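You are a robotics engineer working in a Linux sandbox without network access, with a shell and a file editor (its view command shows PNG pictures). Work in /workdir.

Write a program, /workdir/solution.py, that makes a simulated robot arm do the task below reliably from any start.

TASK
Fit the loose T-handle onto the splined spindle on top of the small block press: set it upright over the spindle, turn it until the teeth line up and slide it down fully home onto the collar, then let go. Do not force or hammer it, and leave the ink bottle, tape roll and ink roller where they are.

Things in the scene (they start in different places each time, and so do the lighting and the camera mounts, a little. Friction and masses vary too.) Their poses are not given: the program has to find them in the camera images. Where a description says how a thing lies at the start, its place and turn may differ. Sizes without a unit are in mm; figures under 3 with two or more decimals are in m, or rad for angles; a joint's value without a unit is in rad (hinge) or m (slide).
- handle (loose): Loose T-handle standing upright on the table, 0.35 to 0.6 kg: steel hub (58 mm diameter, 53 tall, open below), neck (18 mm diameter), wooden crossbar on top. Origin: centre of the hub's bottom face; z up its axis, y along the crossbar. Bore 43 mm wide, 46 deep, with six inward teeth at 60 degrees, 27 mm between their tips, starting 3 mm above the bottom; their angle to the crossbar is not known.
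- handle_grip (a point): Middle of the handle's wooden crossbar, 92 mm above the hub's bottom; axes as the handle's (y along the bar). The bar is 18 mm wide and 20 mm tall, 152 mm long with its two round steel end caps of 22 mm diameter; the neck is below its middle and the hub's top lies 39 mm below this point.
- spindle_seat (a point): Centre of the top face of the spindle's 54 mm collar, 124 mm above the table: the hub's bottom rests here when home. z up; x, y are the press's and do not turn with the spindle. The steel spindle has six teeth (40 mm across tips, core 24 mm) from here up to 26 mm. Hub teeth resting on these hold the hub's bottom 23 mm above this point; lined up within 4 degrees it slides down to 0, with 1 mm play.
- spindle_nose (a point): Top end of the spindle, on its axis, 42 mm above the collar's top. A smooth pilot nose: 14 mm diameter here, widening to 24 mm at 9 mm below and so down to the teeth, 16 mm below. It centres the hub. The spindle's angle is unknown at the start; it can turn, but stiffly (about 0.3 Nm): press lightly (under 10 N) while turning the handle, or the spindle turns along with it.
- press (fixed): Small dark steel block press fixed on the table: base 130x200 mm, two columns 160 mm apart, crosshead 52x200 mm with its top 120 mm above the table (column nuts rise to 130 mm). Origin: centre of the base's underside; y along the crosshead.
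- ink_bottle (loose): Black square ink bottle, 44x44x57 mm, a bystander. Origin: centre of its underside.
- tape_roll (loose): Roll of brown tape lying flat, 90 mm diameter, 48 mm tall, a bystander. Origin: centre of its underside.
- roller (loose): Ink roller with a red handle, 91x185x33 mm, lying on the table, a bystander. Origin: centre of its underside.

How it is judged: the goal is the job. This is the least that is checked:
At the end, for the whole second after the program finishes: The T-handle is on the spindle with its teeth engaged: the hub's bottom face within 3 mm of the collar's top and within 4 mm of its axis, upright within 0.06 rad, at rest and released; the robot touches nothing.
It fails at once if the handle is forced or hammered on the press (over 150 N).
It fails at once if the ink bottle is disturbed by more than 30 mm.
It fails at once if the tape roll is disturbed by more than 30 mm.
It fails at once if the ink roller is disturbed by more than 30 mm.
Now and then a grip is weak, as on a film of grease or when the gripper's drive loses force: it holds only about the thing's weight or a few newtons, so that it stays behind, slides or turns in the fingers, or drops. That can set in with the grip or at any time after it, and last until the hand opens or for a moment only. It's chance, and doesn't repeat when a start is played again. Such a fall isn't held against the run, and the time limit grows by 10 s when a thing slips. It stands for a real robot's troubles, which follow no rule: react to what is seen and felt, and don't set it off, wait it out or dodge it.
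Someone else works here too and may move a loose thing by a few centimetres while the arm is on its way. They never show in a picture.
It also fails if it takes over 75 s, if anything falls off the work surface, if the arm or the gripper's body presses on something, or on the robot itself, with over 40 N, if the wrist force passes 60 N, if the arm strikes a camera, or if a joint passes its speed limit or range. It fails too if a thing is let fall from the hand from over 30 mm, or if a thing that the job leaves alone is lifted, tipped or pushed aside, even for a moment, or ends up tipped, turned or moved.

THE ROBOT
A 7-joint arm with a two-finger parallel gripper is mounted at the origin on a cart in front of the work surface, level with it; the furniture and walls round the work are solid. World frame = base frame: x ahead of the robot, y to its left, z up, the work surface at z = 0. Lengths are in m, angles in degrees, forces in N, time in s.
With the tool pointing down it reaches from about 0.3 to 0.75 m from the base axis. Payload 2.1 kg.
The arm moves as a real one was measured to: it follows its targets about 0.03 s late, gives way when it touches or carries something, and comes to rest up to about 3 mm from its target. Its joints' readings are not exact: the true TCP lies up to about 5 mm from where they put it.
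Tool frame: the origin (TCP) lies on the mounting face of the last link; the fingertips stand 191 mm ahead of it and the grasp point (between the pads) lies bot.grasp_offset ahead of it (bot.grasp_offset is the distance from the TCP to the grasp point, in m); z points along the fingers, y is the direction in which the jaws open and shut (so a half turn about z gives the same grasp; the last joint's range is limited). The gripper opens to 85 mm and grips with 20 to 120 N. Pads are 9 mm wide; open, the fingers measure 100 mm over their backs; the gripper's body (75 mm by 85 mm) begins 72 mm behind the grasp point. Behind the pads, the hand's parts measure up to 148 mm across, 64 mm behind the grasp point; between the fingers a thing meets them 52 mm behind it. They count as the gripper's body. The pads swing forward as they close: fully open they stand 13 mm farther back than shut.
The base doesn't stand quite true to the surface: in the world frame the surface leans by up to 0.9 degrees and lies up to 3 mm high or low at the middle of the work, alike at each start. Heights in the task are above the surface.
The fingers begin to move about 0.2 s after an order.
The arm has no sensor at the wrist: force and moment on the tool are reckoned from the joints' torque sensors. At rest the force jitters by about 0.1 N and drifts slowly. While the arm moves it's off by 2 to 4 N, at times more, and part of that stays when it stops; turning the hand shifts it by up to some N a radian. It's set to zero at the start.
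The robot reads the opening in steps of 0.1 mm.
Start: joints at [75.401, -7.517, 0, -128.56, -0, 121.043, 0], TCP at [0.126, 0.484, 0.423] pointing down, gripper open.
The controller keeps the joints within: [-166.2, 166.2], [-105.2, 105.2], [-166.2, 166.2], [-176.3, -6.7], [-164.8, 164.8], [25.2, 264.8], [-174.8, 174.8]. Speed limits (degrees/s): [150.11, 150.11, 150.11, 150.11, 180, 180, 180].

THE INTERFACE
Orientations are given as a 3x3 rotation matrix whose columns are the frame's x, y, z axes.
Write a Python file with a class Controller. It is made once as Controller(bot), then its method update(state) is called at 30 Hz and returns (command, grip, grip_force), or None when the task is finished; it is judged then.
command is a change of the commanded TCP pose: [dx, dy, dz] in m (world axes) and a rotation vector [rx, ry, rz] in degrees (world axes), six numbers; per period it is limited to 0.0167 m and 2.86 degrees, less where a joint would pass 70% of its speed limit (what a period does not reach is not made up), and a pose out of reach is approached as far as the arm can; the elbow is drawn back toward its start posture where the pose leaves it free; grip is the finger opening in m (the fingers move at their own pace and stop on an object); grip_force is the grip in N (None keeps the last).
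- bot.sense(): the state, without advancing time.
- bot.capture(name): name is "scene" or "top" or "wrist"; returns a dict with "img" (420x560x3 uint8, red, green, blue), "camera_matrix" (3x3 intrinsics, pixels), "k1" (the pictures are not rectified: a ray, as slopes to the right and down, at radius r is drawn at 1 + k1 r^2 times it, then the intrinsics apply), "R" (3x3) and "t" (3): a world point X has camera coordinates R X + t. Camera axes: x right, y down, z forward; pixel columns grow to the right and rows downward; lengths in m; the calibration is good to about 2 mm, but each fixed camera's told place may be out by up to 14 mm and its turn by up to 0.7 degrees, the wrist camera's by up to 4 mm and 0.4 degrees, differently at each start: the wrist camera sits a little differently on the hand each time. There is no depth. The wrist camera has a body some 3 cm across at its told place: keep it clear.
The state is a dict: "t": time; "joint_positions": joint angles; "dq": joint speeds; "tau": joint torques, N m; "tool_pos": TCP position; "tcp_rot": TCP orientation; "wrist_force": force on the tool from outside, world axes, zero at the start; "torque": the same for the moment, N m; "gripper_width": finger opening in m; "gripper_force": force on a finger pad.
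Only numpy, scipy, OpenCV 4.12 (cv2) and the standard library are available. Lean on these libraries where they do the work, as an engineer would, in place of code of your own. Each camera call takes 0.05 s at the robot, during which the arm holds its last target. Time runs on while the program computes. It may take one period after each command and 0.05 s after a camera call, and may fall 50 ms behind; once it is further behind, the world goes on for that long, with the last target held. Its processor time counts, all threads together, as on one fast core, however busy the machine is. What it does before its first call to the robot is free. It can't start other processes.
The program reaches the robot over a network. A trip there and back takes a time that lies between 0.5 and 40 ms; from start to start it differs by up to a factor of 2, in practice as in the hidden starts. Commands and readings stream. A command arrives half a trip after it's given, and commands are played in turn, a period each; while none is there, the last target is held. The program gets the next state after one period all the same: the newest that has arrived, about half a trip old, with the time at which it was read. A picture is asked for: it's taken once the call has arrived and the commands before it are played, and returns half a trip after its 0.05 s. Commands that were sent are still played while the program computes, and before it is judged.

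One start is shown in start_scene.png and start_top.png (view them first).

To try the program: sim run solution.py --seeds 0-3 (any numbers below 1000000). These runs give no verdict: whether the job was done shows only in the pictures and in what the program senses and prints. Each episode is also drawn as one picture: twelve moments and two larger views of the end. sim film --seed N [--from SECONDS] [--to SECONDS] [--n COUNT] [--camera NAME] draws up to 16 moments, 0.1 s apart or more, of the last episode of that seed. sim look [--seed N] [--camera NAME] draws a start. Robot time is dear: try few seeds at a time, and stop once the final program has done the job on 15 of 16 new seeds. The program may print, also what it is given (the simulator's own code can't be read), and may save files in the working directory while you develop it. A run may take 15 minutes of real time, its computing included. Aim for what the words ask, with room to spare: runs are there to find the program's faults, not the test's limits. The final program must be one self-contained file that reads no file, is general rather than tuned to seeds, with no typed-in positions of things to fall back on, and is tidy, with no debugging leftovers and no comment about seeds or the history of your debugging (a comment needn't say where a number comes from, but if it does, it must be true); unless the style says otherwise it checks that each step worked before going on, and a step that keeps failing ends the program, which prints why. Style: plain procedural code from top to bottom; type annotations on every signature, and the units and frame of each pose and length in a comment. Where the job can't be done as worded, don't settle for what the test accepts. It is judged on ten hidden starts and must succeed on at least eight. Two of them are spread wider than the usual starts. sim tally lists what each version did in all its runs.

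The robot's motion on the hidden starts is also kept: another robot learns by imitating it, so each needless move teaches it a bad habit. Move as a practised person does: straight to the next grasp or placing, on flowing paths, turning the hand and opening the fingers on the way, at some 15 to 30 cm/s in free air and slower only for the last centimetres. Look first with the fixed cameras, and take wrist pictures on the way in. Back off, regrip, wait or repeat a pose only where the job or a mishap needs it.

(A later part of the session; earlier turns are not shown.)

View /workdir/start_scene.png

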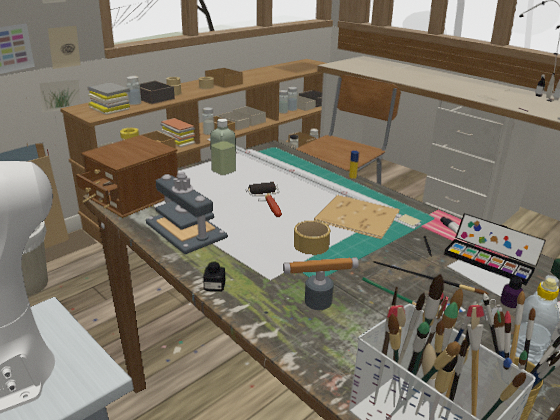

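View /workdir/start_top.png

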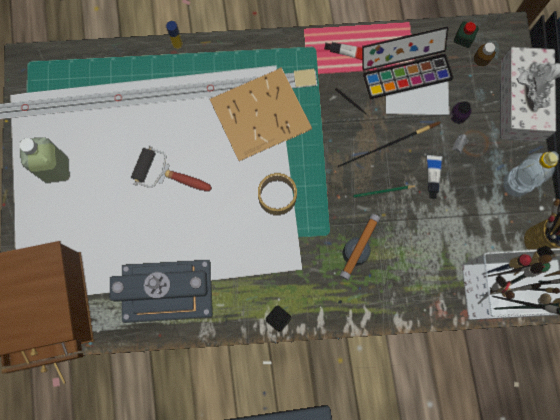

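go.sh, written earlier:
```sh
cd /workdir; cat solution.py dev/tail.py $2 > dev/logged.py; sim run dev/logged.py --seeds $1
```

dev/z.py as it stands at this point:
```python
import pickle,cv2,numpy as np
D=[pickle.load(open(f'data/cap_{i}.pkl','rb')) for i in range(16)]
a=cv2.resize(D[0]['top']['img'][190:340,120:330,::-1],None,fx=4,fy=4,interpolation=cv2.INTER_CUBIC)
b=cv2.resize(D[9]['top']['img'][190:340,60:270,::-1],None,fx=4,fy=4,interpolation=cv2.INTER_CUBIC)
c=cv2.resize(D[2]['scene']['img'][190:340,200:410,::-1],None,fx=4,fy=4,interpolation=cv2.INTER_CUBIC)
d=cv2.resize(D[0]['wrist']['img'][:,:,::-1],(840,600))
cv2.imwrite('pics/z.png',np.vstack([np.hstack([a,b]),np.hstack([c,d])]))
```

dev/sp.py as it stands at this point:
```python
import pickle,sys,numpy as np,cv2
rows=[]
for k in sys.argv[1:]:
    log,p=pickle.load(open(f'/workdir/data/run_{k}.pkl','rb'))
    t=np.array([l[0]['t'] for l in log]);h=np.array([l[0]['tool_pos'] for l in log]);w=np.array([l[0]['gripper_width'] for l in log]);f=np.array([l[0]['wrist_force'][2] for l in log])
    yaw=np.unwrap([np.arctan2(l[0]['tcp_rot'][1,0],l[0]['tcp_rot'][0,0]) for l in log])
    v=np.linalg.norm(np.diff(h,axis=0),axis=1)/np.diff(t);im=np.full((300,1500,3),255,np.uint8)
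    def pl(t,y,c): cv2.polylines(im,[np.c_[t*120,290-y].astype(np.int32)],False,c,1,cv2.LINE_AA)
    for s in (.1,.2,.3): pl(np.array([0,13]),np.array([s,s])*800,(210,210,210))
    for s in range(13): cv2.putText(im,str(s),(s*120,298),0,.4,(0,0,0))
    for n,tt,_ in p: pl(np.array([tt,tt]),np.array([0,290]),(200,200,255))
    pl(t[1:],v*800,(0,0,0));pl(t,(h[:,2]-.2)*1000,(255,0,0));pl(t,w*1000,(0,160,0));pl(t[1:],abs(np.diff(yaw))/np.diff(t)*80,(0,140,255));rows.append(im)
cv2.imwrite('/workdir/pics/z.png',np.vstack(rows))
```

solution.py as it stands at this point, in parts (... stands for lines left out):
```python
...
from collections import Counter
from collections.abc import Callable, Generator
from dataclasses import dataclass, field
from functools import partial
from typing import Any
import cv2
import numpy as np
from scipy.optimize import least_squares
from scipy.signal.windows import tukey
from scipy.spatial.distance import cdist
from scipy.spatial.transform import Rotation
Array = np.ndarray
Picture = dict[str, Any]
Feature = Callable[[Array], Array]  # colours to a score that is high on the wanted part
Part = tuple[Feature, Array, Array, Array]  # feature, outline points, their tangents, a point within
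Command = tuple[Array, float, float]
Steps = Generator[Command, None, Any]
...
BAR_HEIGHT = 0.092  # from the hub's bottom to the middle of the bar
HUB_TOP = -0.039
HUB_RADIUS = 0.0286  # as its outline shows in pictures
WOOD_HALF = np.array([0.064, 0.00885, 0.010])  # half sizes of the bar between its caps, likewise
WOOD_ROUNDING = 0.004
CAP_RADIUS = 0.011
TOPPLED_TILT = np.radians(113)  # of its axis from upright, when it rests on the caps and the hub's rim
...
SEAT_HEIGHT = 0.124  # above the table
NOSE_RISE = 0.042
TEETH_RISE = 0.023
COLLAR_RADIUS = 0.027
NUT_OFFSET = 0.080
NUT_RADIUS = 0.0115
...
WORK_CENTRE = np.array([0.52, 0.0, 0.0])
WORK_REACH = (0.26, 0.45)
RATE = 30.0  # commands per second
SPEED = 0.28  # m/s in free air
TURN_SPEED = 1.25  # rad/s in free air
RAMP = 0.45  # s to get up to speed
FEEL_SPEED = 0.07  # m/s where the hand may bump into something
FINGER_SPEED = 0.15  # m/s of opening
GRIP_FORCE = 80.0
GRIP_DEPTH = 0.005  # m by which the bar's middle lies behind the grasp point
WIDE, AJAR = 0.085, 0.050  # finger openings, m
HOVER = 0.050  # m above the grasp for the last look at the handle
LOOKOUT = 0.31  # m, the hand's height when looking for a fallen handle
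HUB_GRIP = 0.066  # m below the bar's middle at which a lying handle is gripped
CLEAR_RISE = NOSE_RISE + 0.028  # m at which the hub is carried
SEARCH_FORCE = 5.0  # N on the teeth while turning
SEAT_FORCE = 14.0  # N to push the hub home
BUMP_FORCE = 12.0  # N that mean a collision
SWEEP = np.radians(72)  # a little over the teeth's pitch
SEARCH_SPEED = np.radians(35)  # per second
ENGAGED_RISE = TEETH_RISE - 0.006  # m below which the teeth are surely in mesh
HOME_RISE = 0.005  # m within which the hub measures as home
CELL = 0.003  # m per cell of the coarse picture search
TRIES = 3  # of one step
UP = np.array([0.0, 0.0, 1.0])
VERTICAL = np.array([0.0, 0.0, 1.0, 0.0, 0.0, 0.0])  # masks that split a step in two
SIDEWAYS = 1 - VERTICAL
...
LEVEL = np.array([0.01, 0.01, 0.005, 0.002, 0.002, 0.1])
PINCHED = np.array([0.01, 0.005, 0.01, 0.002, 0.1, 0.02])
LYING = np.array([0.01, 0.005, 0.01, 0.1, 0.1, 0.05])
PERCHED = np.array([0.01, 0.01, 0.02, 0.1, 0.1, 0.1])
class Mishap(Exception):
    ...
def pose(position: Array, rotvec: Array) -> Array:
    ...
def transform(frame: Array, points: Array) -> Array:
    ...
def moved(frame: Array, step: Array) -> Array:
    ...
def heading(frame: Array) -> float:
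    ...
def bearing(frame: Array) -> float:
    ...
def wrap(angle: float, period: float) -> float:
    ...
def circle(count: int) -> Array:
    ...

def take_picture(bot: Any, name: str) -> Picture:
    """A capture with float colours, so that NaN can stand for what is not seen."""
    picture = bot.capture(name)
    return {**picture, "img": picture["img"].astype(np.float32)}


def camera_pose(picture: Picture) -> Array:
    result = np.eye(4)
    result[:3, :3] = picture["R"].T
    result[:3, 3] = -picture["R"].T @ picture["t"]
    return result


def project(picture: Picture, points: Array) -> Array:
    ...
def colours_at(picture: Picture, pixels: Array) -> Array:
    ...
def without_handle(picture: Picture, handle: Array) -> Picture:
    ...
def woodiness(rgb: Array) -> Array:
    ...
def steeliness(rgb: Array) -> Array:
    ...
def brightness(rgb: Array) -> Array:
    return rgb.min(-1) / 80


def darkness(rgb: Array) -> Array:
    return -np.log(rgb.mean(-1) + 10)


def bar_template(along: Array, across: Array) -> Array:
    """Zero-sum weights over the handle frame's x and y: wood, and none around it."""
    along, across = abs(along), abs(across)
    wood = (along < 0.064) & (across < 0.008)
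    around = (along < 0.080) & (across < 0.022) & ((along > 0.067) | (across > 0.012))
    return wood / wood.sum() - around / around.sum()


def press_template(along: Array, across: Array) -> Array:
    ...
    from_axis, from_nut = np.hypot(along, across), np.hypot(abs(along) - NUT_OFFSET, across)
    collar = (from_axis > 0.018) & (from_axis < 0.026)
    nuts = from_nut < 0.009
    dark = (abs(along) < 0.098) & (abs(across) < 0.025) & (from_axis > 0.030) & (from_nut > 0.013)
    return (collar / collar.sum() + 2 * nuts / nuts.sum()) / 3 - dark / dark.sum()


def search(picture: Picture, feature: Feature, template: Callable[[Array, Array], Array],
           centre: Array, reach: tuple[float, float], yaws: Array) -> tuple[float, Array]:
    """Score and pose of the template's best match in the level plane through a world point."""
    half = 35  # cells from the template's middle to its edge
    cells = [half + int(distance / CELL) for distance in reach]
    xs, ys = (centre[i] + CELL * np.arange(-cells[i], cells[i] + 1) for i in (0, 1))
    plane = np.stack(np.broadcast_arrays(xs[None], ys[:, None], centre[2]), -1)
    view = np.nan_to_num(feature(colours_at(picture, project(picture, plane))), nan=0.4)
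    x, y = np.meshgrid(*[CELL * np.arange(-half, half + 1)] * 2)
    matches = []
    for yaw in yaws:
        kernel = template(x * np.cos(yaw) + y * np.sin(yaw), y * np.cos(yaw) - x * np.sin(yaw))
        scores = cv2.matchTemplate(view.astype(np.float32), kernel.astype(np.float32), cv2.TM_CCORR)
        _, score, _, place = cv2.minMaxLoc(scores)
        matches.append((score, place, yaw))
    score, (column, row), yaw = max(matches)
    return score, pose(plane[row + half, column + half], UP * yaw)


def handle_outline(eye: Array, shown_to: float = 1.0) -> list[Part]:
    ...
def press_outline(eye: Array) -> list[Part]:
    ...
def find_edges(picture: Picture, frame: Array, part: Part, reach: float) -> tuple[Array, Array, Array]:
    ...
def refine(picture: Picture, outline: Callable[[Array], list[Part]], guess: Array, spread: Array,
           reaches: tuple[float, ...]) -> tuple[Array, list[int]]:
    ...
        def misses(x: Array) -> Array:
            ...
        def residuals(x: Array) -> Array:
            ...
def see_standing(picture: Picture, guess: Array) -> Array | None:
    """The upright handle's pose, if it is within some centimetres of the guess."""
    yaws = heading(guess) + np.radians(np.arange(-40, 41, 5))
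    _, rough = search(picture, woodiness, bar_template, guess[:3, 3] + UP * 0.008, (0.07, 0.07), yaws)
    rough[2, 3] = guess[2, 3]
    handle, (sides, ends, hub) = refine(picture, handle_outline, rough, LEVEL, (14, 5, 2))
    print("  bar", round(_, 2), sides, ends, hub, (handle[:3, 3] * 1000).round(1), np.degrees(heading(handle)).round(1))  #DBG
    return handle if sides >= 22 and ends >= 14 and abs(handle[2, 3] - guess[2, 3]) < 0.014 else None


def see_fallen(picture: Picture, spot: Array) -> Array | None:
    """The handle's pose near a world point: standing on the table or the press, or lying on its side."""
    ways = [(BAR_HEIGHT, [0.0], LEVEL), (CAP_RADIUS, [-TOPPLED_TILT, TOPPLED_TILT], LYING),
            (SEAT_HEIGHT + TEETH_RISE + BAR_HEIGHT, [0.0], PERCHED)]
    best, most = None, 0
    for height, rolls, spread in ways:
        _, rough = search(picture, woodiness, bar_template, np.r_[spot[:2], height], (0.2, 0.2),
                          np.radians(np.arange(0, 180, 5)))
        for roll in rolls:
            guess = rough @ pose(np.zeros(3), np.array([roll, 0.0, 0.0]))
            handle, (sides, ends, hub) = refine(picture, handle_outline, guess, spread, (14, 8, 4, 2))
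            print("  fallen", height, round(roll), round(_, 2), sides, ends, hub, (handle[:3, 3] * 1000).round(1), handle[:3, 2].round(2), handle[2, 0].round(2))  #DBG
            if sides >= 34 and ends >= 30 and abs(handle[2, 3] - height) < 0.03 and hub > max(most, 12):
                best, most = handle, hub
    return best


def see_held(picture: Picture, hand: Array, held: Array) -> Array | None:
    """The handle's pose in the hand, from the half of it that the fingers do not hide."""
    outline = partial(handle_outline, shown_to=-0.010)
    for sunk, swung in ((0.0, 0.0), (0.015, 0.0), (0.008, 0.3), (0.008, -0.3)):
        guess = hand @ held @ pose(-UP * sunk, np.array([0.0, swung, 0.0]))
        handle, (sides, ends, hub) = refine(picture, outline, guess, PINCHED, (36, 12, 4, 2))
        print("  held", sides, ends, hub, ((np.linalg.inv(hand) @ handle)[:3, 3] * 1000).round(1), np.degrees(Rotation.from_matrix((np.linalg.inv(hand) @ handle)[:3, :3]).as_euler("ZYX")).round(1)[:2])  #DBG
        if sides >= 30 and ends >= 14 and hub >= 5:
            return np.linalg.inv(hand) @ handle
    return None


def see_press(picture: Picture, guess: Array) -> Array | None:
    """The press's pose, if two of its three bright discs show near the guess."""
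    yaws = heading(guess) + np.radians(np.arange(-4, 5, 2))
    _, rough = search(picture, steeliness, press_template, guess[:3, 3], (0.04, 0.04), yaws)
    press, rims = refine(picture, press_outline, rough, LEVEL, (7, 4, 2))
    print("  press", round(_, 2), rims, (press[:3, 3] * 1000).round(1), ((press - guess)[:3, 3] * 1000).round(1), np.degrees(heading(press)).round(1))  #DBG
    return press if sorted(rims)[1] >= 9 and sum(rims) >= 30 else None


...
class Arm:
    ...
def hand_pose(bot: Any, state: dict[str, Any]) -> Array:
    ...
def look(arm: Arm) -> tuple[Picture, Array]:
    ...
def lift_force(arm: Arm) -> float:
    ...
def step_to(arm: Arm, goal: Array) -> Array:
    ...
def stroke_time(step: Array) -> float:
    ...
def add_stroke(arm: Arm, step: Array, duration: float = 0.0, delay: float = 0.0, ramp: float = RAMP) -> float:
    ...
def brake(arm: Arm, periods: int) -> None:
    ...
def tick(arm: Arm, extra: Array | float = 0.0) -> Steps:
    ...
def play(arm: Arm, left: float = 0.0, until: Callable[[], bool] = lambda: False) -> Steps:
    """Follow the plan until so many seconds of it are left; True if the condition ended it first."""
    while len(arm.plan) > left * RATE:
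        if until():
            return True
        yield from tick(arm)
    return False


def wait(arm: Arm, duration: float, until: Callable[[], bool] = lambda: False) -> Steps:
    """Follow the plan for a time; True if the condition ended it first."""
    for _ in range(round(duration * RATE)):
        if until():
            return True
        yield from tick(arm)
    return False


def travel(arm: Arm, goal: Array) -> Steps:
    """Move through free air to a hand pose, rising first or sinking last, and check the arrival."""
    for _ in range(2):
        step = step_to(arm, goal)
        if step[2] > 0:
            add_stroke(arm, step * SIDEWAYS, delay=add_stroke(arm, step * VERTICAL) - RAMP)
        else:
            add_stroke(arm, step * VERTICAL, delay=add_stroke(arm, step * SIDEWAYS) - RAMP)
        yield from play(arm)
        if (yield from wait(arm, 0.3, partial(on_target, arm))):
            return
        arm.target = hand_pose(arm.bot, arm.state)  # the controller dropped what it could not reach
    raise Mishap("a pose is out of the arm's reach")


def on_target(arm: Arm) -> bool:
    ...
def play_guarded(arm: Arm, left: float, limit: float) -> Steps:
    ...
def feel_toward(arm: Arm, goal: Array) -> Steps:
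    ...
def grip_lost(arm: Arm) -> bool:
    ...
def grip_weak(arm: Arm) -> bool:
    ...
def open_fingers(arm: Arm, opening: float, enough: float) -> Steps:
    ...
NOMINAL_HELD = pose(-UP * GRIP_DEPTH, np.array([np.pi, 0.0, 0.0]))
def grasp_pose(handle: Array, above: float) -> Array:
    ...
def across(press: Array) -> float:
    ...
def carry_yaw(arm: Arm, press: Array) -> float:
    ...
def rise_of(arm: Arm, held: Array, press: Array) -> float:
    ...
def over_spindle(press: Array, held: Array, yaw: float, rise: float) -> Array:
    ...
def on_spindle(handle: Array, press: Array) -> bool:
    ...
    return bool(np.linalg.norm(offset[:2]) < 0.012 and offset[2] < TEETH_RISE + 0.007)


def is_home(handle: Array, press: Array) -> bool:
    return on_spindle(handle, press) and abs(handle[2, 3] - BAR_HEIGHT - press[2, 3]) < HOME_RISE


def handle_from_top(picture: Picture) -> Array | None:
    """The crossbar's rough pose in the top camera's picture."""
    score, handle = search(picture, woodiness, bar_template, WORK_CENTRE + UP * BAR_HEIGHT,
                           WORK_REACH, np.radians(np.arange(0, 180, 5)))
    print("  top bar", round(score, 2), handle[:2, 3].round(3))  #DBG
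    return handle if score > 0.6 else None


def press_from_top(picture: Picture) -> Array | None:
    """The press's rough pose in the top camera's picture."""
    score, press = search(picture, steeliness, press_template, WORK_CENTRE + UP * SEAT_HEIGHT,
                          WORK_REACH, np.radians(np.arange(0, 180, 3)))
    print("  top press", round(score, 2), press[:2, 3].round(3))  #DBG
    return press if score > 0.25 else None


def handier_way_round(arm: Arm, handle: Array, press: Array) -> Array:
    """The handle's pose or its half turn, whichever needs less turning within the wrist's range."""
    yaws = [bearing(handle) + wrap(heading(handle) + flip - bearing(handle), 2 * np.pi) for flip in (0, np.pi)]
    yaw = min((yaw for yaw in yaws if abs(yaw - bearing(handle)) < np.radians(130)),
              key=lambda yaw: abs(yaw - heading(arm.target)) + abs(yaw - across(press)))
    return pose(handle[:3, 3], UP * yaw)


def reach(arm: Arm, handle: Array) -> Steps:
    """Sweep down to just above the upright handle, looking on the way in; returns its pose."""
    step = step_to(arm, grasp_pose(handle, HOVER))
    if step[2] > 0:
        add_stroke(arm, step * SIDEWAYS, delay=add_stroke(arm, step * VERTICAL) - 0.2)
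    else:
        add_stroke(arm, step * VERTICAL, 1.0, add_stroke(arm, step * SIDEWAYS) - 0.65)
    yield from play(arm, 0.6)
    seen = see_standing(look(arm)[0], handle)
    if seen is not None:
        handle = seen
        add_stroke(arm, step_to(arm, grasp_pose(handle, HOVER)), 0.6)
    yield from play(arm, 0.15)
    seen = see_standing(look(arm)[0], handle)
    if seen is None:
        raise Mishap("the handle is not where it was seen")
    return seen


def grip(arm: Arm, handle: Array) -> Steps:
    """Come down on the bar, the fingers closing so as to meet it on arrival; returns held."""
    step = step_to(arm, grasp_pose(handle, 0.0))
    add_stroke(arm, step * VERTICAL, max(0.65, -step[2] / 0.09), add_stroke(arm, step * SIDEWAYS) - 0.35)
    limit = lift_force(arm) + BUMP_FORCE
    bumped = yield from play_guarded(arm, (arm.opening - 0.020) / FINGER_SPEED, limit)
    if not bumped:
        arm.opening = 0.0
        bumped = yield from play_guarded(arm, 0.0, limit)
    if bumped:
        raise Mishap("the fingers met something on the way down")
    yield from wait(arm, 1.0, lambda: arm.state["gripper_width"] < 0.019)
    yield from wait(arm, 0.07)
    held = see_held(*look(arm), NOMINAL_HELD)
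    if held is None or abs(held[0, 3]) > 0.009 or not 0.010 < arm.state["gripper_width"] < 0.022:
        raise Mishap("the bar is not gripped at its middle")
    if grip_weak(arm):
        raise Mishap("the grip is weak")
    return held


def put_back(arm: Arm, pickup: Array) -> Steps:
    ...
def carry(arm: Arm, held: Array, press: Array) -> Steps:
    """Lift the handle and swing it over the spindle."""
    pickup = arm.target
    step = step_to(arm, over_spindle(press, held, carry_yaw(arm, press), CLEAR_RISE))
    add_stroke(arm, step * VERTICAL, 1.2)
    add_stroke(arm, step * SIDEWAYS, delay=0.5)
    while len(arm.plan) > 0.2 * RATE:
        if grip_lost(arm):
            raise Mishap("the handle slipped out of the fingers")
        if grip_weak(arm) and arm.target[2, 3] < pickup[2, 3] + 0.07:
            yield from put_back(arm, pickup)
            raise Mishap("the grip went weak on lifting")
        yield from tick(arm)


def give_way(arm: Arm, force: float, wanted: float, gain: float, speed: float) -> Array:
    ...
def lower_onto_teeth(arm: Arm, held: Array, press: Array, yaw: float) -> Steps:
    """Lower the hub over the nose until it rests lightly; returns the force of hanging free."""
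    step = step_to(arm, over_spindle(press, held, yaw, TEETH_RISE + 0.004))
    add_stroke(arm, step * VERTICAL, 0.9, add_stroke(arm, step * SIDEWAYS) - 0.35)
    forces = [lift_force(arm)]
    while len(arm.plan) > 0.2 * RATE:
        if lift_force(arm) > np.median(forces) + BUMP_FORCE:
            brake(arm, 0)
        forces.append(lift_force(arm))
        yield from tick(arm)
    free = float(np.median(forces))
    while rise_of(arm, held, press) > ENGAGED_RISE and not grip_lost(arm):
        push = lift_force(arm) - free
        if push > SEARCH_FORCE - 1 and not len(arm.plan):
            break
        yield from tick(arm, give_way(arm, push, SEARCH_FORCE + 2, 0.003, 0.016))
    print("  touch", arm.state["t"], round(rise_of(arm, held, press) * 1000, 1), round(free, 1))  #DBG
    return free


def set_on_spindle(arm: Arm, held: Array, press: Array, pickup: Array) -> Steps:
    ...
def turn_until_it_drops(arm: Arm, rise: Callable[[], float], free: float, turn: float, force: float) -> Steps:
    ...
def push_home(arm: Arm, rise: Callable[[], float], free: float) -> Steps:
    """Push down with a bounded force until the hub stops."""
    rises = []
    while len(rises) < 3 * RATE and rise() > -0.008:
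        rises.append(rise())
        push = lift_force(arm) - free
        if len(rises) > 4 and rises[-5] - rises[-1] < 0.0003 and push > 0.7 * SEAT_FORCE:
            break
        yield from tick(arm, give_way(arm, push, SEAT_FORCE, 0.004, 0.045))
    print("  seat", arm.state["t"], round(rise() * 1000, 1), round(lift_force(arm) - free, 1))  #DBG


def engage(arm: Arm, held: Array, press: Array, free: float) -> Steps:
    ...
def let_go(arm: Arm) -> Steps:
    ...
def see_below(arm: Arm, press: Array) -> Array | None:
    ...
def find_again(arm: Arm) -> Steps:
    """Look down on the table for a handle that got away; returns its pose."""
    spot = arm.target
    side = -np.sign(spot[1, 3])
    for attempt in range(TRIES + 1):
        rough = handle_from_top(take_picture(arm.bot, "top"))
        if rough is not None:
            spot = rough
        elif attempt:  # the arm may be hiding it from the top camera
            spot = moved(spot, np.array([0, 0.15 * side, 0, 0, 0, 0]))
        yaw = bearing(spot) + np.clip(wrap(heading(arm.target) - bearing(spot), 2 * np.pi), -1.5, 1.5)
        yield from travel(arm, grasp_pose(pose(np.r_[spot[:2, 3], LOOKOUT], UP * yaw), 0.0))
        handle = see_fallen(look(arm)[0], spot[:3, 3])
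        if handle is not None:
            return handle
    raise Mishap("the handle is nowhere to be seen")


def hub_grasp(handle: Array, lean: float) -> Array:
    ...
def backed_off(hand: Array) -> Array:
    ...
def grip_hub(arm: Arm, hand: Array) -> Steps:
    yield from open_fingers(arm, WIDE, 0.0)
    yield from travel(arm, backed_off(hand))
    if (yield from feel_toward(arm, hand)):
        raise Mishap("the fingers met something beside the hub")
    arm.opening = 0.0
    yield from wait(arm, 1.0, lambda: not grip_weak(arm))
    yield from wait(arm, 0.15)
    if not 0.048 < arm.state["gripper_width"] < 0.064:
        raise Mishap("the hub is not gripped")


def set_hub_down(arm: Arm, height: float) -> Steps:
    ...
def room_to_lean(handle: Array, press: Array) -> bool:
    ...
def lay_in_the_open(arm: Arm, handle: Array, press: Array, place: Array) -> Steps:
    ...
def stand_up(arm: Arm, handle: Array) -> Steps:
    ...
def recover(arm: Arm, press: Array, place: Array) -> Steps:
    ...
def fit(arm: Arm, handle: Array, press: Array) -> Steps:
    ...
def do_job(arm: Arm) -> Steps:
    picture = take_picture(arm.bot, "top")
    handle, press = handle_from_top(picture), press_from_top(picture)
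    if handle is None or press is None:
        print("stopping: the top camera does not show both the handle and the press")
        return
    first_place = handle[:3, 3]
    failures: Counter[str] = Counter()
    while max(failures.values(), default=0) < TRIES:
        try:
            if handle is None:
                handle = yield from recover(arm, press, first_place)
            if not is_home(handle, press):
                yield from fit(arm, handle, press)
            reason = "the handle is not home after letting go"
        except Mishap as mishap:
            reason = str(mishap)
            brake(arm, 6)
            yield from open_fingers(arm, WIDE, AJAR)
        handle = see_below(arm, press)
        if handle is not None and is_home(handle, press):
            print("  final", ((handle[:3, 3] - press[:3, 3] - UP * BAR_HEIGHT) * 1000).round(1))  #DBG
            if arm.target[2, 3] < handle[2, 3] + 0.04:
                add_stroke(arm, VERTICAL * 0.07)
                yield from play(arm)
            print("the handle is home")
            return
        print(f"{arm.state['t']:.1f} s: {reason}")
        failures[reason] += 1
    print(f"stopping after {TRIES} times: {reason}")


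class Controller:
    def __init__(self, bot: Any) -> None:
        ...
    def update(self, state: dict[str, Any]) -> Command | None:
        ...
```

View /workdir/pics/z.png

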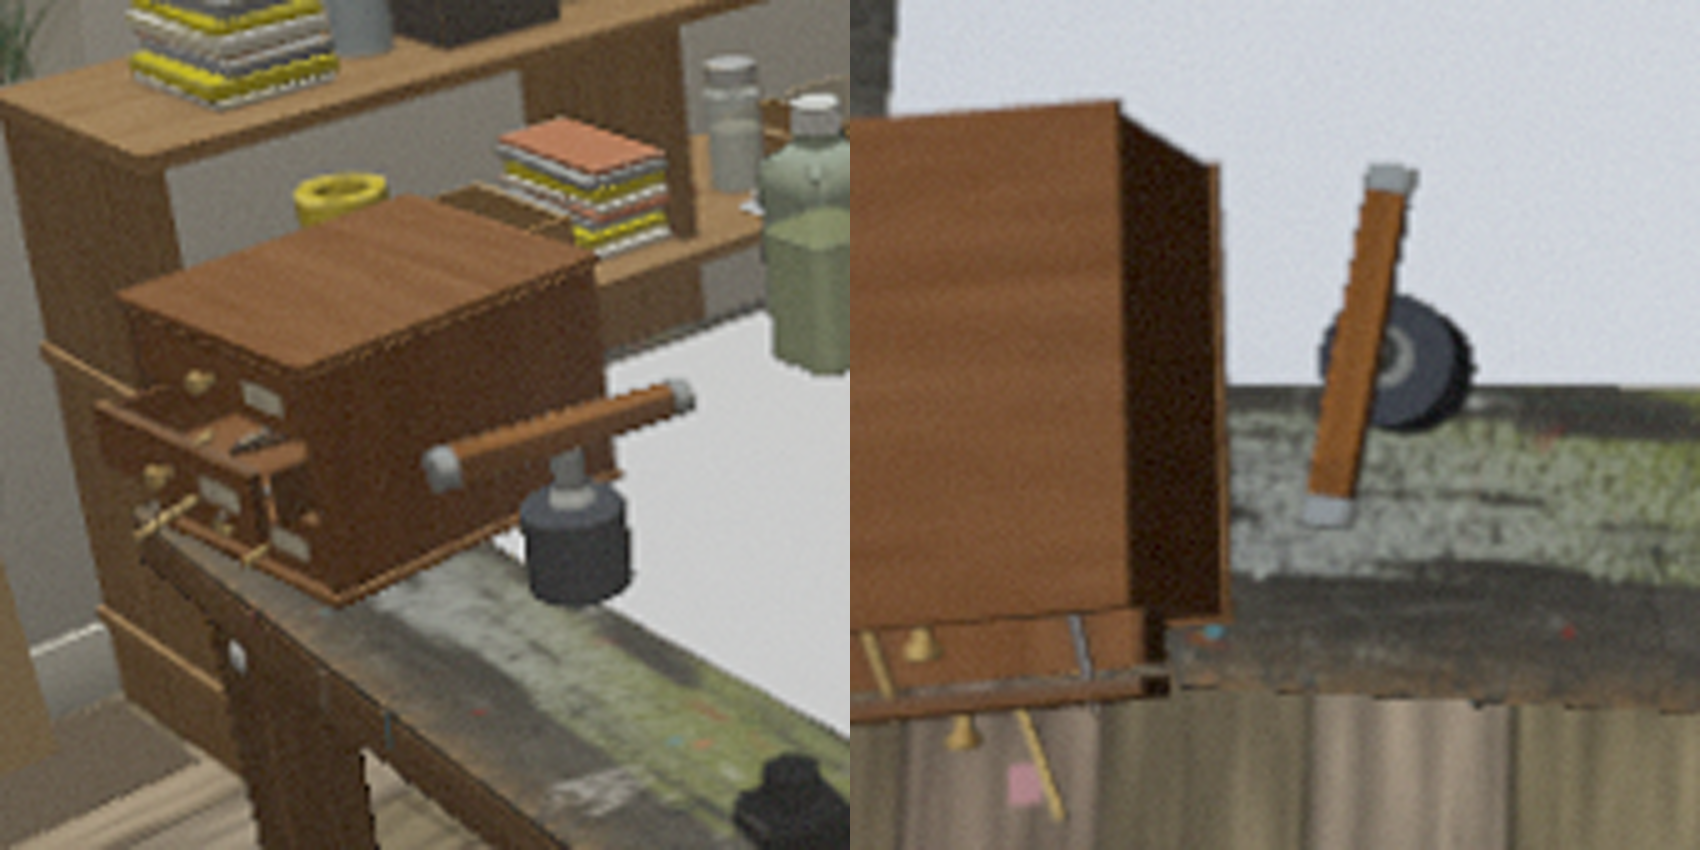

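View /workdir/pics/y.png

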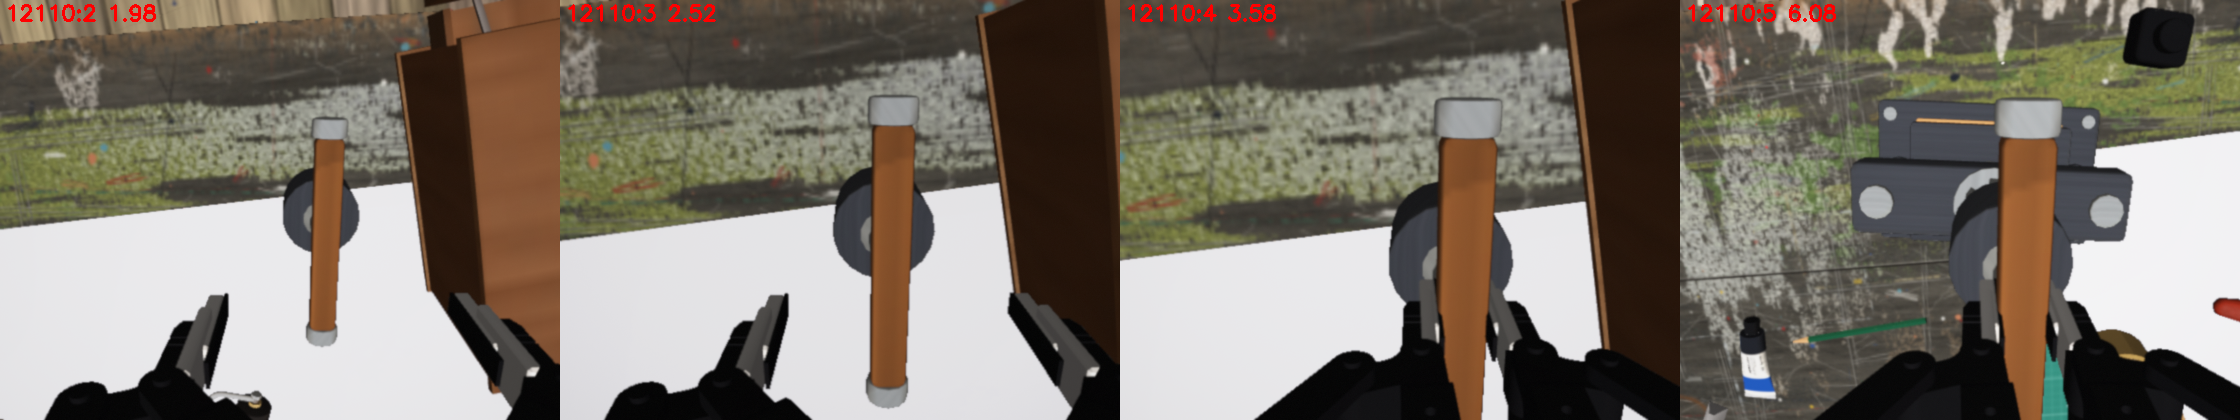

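```bash
cd /workdir; cat > dev/box2.py <<'E'
import pickle,numpy as np,sys
sys.path.insert(0,'/workdir');import solution as S
from scipy.optimize import least_squares
c=pickle.load(open('data/cap_6.pkl','rb'))
for a,b in (((597,258),(268,102)),((303,367),(278,607)),((338,602),(380,620))):
    f=lambda X:np.r_[S.project(c['scene'],X)-(np.array(a)/5-.4+(40,110)),S.project(c['top'],X)-(np.array(b)/5-.4+(0,190))]
    print(least_squares(f,[.5,.3,.1]).x.round(3))
E
python3 dev/box2.py
```

```text
[0.634 0.377 0.141]
[0.432 0.359 0.147]
[0.432 0.359 0.009]
```

```bash
cd /workdir; python3 - <<'E'
s=open('solution.py').read()
def rep(a,b):
    global s
    assert a in s,a
    s=s.replace(a,b)
def between(a,b,new):
    global s
    i=s.index(a);j=s.index(b,i);s=s[:i]+new+s[j:]
rep("WIDE, AJAR = 0.085, 0.050  # finger openings, m","WIDE, AJAR = 0.085, 0.056  # m of finger opening, for the hub and for the bar")
between("    _, rough = search(picture, woodiness, bar_template, guess","def see_fallen",'''    score, rough = search(picture, woodiness, bar_template, guess[:3, 3] + UP * 0.008, (0.07, 0.07), yaws)
    rough[2, 3] = guess[2, 3]
    handle, (sides, ends, hub) = refine(picture, handle_outline, rough, LEVEL, (14, 5, 2))
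    print("  bar", round(score, 2), sides, ends, hub, (handle[:3, 3] * 1000).round(1), ((handle - guess)[:3, 3] * 1000).round(1), np.degrees(heading(handle)).round(1))  #DBG
    fits = score > 0.5 and sides >= 22 and ends >= 14
    return handle if fits and abs(handle[2, 3] - guess[2, 3]) < 0.014 else None


''')
between("    for sunk, swung in","def see_press",'''    best, most = None, -1
    for sunk, swung in ((0.0, 0.0), (0.015, 0.0), (0.008, 0.3), (0.008, -0.3)):  # m and rad of slip
        guess = hand @ held @ pose(-UP * sunk, np.array([0.0, swung, 0.0]))
        handle, (sides, ends, hub) = refine(picture, outline, guess, PINCHED, (36, 12, 4, 2))
        print("  held", sides, ends, hub, ((np.linalg.inv(hand) @ handle)[:3, 3] * 1000).round(1), np.degrees(Rotation.from_matrix((np.linalg.inv(hand) @ handle)[:3, :3]).as_euler("ZYX")).round(1)[:2])  #DBG
        if sides >= 30 and ends >= 14 and hub > most:
            best, most = np.linalg.inv(hand) @ handle, hub
        if most >= 10:
            break
    return best


''')
rep('''rising first or sinking last, and check the arrival."""''','''rising first or sinking last; True if it got there."""''')
rep('''            return
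        arm.target = hand_pose(arm.bot, arm.state)  # the controller dropped what it could not reach
    raise Mishap("a pose is out of the arm's reach")''','''            return True
        arm.target = hand_pose(arm.bot, arm.state)  # the controller dropped what it could not reach
    return False''')
rep('''    yield from open_fingers(arm, WIDE, 0.0)
    yield from travel(arm, backed_off(hand))
''','''    """Come in along the fingers to a hand pose and close on the hub."""
    arm.opening = WIDE
    if not (yield from travel(arm, backed_off(hand))):
        raise Mishap("the lying handle is out of reach")
''')
between("def reach(","    limit = lift_force",'''def reach(arm: Arm, handle: Array) -> Steps:
    """Sweep down toward the upright handle and sight it just before arriving; returns its pose."""
    arm.opening = AJAR
    step = step_to(arm, grasp_pose(handle, HOVER))
    if step[2] > 0:
        add_stroke(arm, step * SIDEWAYS, delay=add_stroke(arm, step * VERTICAL) - 0.2)
    else:
        add_stroke(arm, step * VERTICAL, 1.1, add_stroke(arm, step * SIDEWAYS) - 0.7)
    yield from play(arm, 0.25)
    seen = see_standing(look(arm)[0], handle)
    if seen is None:
        raise Mishap("the handle is not where it was seen")
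    return seen


def grip(arm: Arm, handle: Array) -> Steps:
    """Come down on the bar, the fingers closing so as to meet it on arrival; returns held."""
    step = step_to(arm, grasp_pose(handle, 0.0))
    add_stroke(arm, step * VERTICAL, abs(step[2]) / 0.075, add_stroke(arm, step * SIDEWAYS) - 0.35, ramp=0.25)
''')
rep('''    add_stroke(arm, step * VERTICAL, 1.2)
    add_stroke(arm, step * SIDEWAYS, delay=0.5)
    while len(arm.plan) > 0.2 * RATE:''','''    add_stroke(arm, step * VERTICAL, 1.25)
    add_stroke(arm, step * SIDEWAYS, stroke_time(step * SIDEWAYS) + 0.25, delay=0.45, ramp=RAMP + 0.25)
    while len(arm.plan) > 0.25 * RATE:''')
rep('''0.9, add_stroke(arm, step * SIDEWAYS) - 0.35)''','''0.9, add_stroke(arm, step * SIDEWAYS) - 0.35, ramp=0.3)''')
rep('''        if lift_force(arm) > np.median(forces) + BUMP_FORCE:''','''        if lift_force(arm) > np.median(forces) + BUMP_FORCE or grip_lost(arm):''')
rep("push > 0.7 * SEAT_FORCE","push > SEAT_FORCE / 2")
rep('''def handle_from_top(picture: Picture) -> Array | None:
    """The crossbar's rough pose in the top camera's picture."""''','''def handle_from_top(picture: Picture, least: float) -> Array | None:
    """The crossbar's rough pose in the top camera's picture, if it matches by at least this share."""''')
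rep("score > 0.6 else","score > least else")
rep('handle_from_top(take_picture(arm.bot, "top"))','handle_from_top(take_picture(arm.bot, "top"), 0.65)  # strict, as the arm may hide it')
rep("        elif attempt:  # the arm may be hiding it from the top camera\n","        elif attempt:\n")
rep("handle_from_top(picture), press","handle_from_top(picture, 0.4), press")
rep('''            yield from open_fingers(arm, WIDE, AJAR)
''','''            opening = AJAR if arm.state["gripper_width"] < 0.03 else WIDE
            yield from open_fingers(arm, opening, opening - 0.01)
''')
open('solution.py','w').write(s)
E
cat > dev/t4.py <<'E'
import sys,glob,io,contextlib;sys.path.insert(0,'/workdir')
import pickle,numpy as np,cv2,solution as S
rng=np.random.default_rng(0);R=[]
for i in range(16):
  c=pickle.load(open(f'data/cap_{i}.pkl','rb'))['top'];row=[]
  for j,g in enumerate([(1,1,1),(.6,.6,.6),(1.35,1.35,1.35),(.88,1.06,1.15),(1.12,1,.82),(.9,1.1,.95)]):
    p={**c,'img':np.clip(c['img']*np.array(g),0,255).astype(np.float32)}
    out=[]
    for k,(f,t,z,st) in enumerate(((S.woodiness,S.bar_template,.092,5),(S.steeliness,S.press_template,.124,3))):
        A=(f,t,S.WORK_CENTRE+S.UP*z,S.WORK_REACH,np.radians(np.arange(0,180,st)))
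        sc,T=S.search(p,*A)
        if j==0: ref=(locals().get('ref') or {});ref[k]=T
        q={**p,'img':p['img'].copy()};cv2.circle(q['img'],tuple(S.project(p,ref[k][:3,3]).astype(int)),55,(np.nan,)*3,-1)
        out+=[sc,S.search(q,*A)[0],np.linalg.norm((T-ref[k])[:2,3])]
    row.append(out)
  R.append(row)
R=np.array(R);np.set_printoptions(precision=3,suppress=True)
print('cols: bar min, bar false max, bar shift | press min, false max, shift; margins')
for j in range(6): print(np.array([R[:,j,0].min(),R[:,j,1].max(),R[:,j,2].max(),R[:,j,3].min(),R[:,j,4].max(),R[:,j,5].max(),(R[:,j,0]-R[:,j,1]).min(),(R[:,j,3]-R[:,j,4]).min()]))
E
python3 dev/t4.py; sh dev/go.sh 12-17 | grep -v drawn
```

```text
cols: bar min, bar false max, bar shift | press min, false max, shift; margins
[0.835 0.564 0.    0.461 0.444 0.    0.342 0.046]
[0.77  0.52  0.    0.418 0.372 0.003 0.369 0.089]
[ 0.863  0.642  0.004  0.306  0.428  0.162  0.268 -0.009]
[0.409 0.557 0.004 0.461 0.448 0.003 0.078 0.069]
[ 0.639  0.544  0.004  0.448  0.448  0.269  0.245 -0.   ]
[ 0.449  0.714  0.493  0.461  0.441  0.    -0.     0.043]
seed 12: ran (11.22 s, 0.06 s of it while the program computed)
  peaks (forces smoothed over 0.04 s; joint_speed as a share of its limit): {'wrist_N': 10.34, 'joint_speed': 0.25}
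  printed:
    log 57099
      top bar 0.95 [0.571 0.294]
      top press 0.68 [ 0.466 -0.156]
      bar 0.95 47 40 57 [565.4 287.7  95.8] [-5.6 -6.3  3.8] 33.0
      held 47 20 30 [-1.1 -0.2 -5.1] [0.3 0.1]
      held 47 20 23 [-1.1 -0.2 -5.3] [0.3 0.1]
      press 0.49 [10, 24, 21] [ 468.7 -162.8  130.8] [ 2.7 -6.8  6.8] 77.8
      touch 7.1417 23.0 -4.7
      drop 8.2417 34 22.0
      seat 8.875 0.0 9.9
      bar 0.94 48 40 15 [ 467.  -161.3  223.2] [-2.3  1.3  0.4] -35.9
      final [-1.8  1.5  0.4]
    the handle is home
seed 13: ran (11.75 s, 0.11 s of it while the program computed)
  peaks (forces smoothed over 0.04 s; joint_speed as a share of its limit): {'wrist_N': 7.51, 'joint_speed': 0.31}; upsets: ['handle was moved 32 mm at 2.6 s']
  printed:
    log 67912
      top bar 0.88 [ 0.508 -0.147]
      top press 0.5 [0.676 0.078]
      bar 0.58 31 20 34 [ 477.6 -177.4   98.4] [-30.4 -30.4   6.4] -57.1
      held 48 20 19 [-0.4 -2.7 -3.9] [0.1 0.4]
      held 47 20 24 [-0.4 -2.9 -3.3] [-0.   0.5]
      press 0.4 [8, 24, 24] [659.6  74.3 130.1] [-16.4  -3.7   6.1] 71.7
      touch 7.8083 22.2 -3.5
      drop 8.775 30 20.9
      seat 9.4083 -1.1 10.0
      bar 0.96 47 40 37 [657.5  75.1 221.2] [-0.5  3.6 -0.9] -1.4
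      final [-2.1  0.8 -0.9]
    the handle is home
seed 14: ran (10.22 s, 0.06 s of it while the program computed)
  peaks (forces smoothed over 0.04 s; joint_speed as a share of its limit): {'wrist_N': 10.0, 'joint_speed': 0.24}
  printed:
    log 93419
      top bar 0.94 [0.448 0.069]
      top press 0.6 [ 0.466 -0.306]
      bar 0.84 48 40 42 [447.8  58.9  94.7] [ -0.2 -10.1   2.7] 54.8
      held 48 20 22 [-0.9 -1.6 -5.3] [-0.  -0.1]
      held 48 20 23 [-0.8 -1.6 -5.2] [0.1 0. ]
      press 0.38 [10, 24, 24] [ 469.8 -311.8  130. ] [ 3.8 -5.8  6. ] 105.1
      touch 7.35 16.5 -5.2
      seat 7.8833 0.3 10.5
      bar 0.89 46 40 29 [ 468.9 -311.3  221.6] [-2.6  0.6 -0.4] 29.4
      final [-0.9  0.5 -0.4]
    the handle is home
seed 15: ran (11.48 s, 0.07 s of it while the program computed)
  peaks (forces smoothed over 0.04 s; joint_speed as a share of its limit): {'wrist_N': 8.78, 'joint_speed': 0.33}
  printed:
    log 87352
      top bar 0.93 [ 0.619 -0.276]
      top press 0.53 [0.598 0.087]
      bar 0.9 47 40 21 [ 612.4 -275.3   98.6] [-6.6  0.7  6.6] -70.5
      held 47 20 22 [-0.6  3.1 -6.3] [0.1 0.8]
      held 47 20 29 [-0.5  3.  -5.7] [0.2 1. ]
      press 0.38 [5, 24, 24] [594.6  81.3 130.4] [-3.4 -5.7  6.4] 72.6
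      touch 8.6083 16.7 -3.7
      seat 9.1417 -0.6 9.6
      bar 0.94 47 40 30 [593.3  81.9 222.2] [-3.  -1.6 -0.2] -32.0
      final [-1.4  0.5 -0.2]
    the handle is home
seed 16: ran (11.4 s, 0.07 s of it while the program computed)
  peaks (forces smoothed over 0.04 s; joint_speed as a share of its limit): {'wrist_N': 7.81, 'joint_speed': 0.26}; upsets: ['handle was moved 20 mm at 2.1 s']
  printed:
    log 17658
      top bar 0.96 [0.55  0.081]
      top press 0.64 [ 0.562 -0.18 ]
      bar 0.92 48 38 51 [577.8  92.2  97.3] [27.8 11.2  5.3] -28.5
      held 47 20 30 [ 0.   0.1 -5.2] [0.3 0.7]
      held 48 20 13 [-0.6 -0.2 -3.7] [-0.1 -1.7]
      press 0.37 [0, 24, 24] [ 577.4 -164.7  131.2] [15.4 15.3  7.2] 73.4
      touch 7.15 21.4 -3.8
      drop 8.3167 36 20.2
      seat 9.0167 -1.7 11.7
      bar 0.94 48 40 32 [ 576.7 -162.9  223.3] [0.1 0.7 0.1] 9.1
      final [-0.7  1.8  0.1]
    the handle is home
seed 17: ran (11.6 s, 0.06 s of it while the program computed)
  peaks (forces smoothed over 0.04 s; joint_speed as a share of its limit): {'wrist_N': 8.13, 'joint_speed': 0.33}
  printed:
    log 24406
      top bar 0.77 [ 0.481 -0.126]
      top press 0.43 [0.667 0.141]
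      bar 0.93 48 40 39 [ 494.2 -131.5   98. ] [13.2 -5.5  6. ] 52.4
      held 47 20 28 [-1.  -0.3 -5.3] [ 0. -0.]
      held 47 20 22 [-1.  -0.2 -5.1] [0.1 0.1]
      press 0.45 [0, 24, 24] [677.5 137.2 130.4] [10.5 -3.8  6.4] 85.1
      touch 7.625 22.4 -3.8
      drop 8.625 31 20.8
      seat 9.2583 -0.8 9.2
      bar 0.96 48 40 33 [676.3 138.6 222.5] [-1.5  1.2  0.1] -23.5
      final [-1.2  1.5  0.1]
    the handle is home
6 run
```

```bash
cd /workdir; python3 - <<'E'
s=open('solution.py').read()
def rep(a,b):
    global s
    assert a in s,a
    s=s.replace(a,b)
def between(a,b,new):
    global s
    i=s.index(a);j=s.index(b,i);s=s[:i]+new+s[j:]
between("def bar_template","def search",'''def contrast(inside: Array, around: Array) -> Array:
    """Weights that give the mean over one mask less the mean over the other."""
    return inside / inside.sum() - around / around.sum()


def bar_template(along: Array, across: Array) -> list[Array]:
    """Wood, and none around it; over the handle frame's x and y."""
    along, across = abs(along), abs(across)
    around = (along < 0.080) & (across < 0.022) & ((along > 0.067) | (across > 0.012))
    return [contrast((along < 0.064) & (across < 0.008), around)]


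def press_template(along: Array, across: Array) -> list[Array]:
    """The collar and each nut, bright against the crosshead around it; over the press frame's x and y."""
    crosshead = (abs(along) < 0.098) & (abs(across) < 0.025)
    from_axis = np.hypot(along, across)
    discs = [contrast((from_axis > 0.018) & (from_axis < 0.026), crosshead & (from_axis > 0.030) & (from_axis < 0.060))]
    for x in (-NUT_OFFSET, NUT_OFFSET):
        from_nut = np.hypot(along - x, across)
        discs.append(contrast(from_nut < 0.009, crosshead & (from_nut > 0.013) & (from_nut < 0.026)))
    return discs


def part_hidden_press_template(along: Array, across: Array) -> list[Array]:
    """The three discs as one, so that those in view make up for a hidden one."""
    return [np.mean(press_template(along, across), axis=0)]


''')
rep("template: Callable[[Array, Array], Array],","template: Callable[[Array, Array], list[Array]],")
rep('''best match in the level plane through a world point."""''','''best match in the level plane through a world point.

    The reach is in world x and y. A match scores as the worst of the template's kernels.
    """''')
between("        kernel = template(","        matches.append",'''        kernels = template(x * np.cos(yaw) + y * np.sin(yaw), y * np.cos(yaw) - x * np.sin(yaw))
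        scores = [cv2.matchTemplate(view, kernel.astype(np.float32), cv2.TM_CCORR) for kernel in kernels]
        _, score, _, place = cv2.minMaxLoc(np.min(scores, axis=0))
''')
rep("nan=0.4)\n","nan=0.4).astype(np.float32)\n")
rep("steeliness, press_template, guess","steeliness, part_hidden_press_template, guess")
rep("def camera_pose",'''def top_picture(bot: Any) -> Picture:
    """The top camera's picture, balanced so that its bright parts are a light neutral grey."""
    picture = take_picture(bot, "top")
    picture["img"] *= 200 / np.percentile(picture["img"][::4, ::4], 90, axis=(0, 1))
    return picture


def camera_pose''')
rep('take_picture(arm.bot, "top")','top_picture(arm.bot)')
rep("fits = score > 0.5 and sides >= 22 and ends >= 14","fits = sides >= 20 and ends >= 14 and score > (0.4 if hub >= 10 else 0.7)")
rep("np.arange(0, 180, 3)","np.arange(0, 180, 4)")
open('solution.py','w').write(s)
E
cat > dev/t4.py <<'E'
import sys,glob,io,contextlib,time;sys.path.insert(0,'/workdir')
import pickle,numpy as np,cv2,solution as S
cv2.setNumThreads(1)
C=[pickle.load(open(f'data/cap_{i}.pkl','rb'))['top'] for i in range(16)]+[pickle.load(open(f'data/run_{k}.pkl','rb'))[1][1][2] for k in (17658,24406)]
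R=[]
for c in C:
  row=[];ref={}
  for j,g in enumerate([(1,1,1),(.6,.6,.6),(1.35,1.35,1.35),(.88,1.06,1.15),(1.12,1,.82)]):
    class B: capture=staticmethod(lambda n:{**c,'img':np.clip(c['img']*np.array(g),0,255).astype(np.uint8)})
    p=S.top_picture(B);out=[]
    for k,(f,t,z,st) in enumerate(((S.woodiness,S.bar_template,.092,5),(S.steeliness,S.press_template,.124,4))):
        A=(f,t,S.WORK_CENTRE+S.UP*z,S.WORK_REACH,np.radians(np.arange(0,180,st)))
        t0=time.time();sc,T=S.search(p,*A);t0=time.time()-t0
        if j==0: ref[k]=T
        q={**p,'img':p['img'].copy()};cv2.circle(q['img'],tuple(S.project(p,ref[k][:3,3]).astype(int)),55,(np.nan,)*3,-1)
        out+=[sc,S.search(q,*A)[0],np.linalg.norm((T-ref[k])[:2,3])]
    row.append(out)
  R.append(row)
R=np.array(R);np.set_printoptions(precision=3,suppress=True);print(t0)
for j in range(5): print(np.array([R[:,j,0].min(),R[:,j,1].max(),R[:,j,2].max(),R[:,j,3].min(),R[:,j,4].max(),R[:,j,5].max(),(R[:,j,0]-R[:,j,1]).min(),(R[:,j,3]-R[:,j,4]).min()]))
E
python3 dev/t4.py; python3 dev/sp.py 57099 67912 87352 24406
```

View /workdir/pics/z.png

```text
0.209930419921875
[0.859 0.543 0.    0.394 0.353 0.    0.375 0.09 ]
[0.862 0.54  0.    0.397 0.356 0.    0.381 0.093]
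[0.782 0.628 0.    0.399 0.368 0.    0.284 0.09 ]
[0.863 0.541 0.    0.395 0.355 0.    0.378 0.092]
[0.857 0.562 0.    0.396 0.356 0.    0.356 0.092]
```

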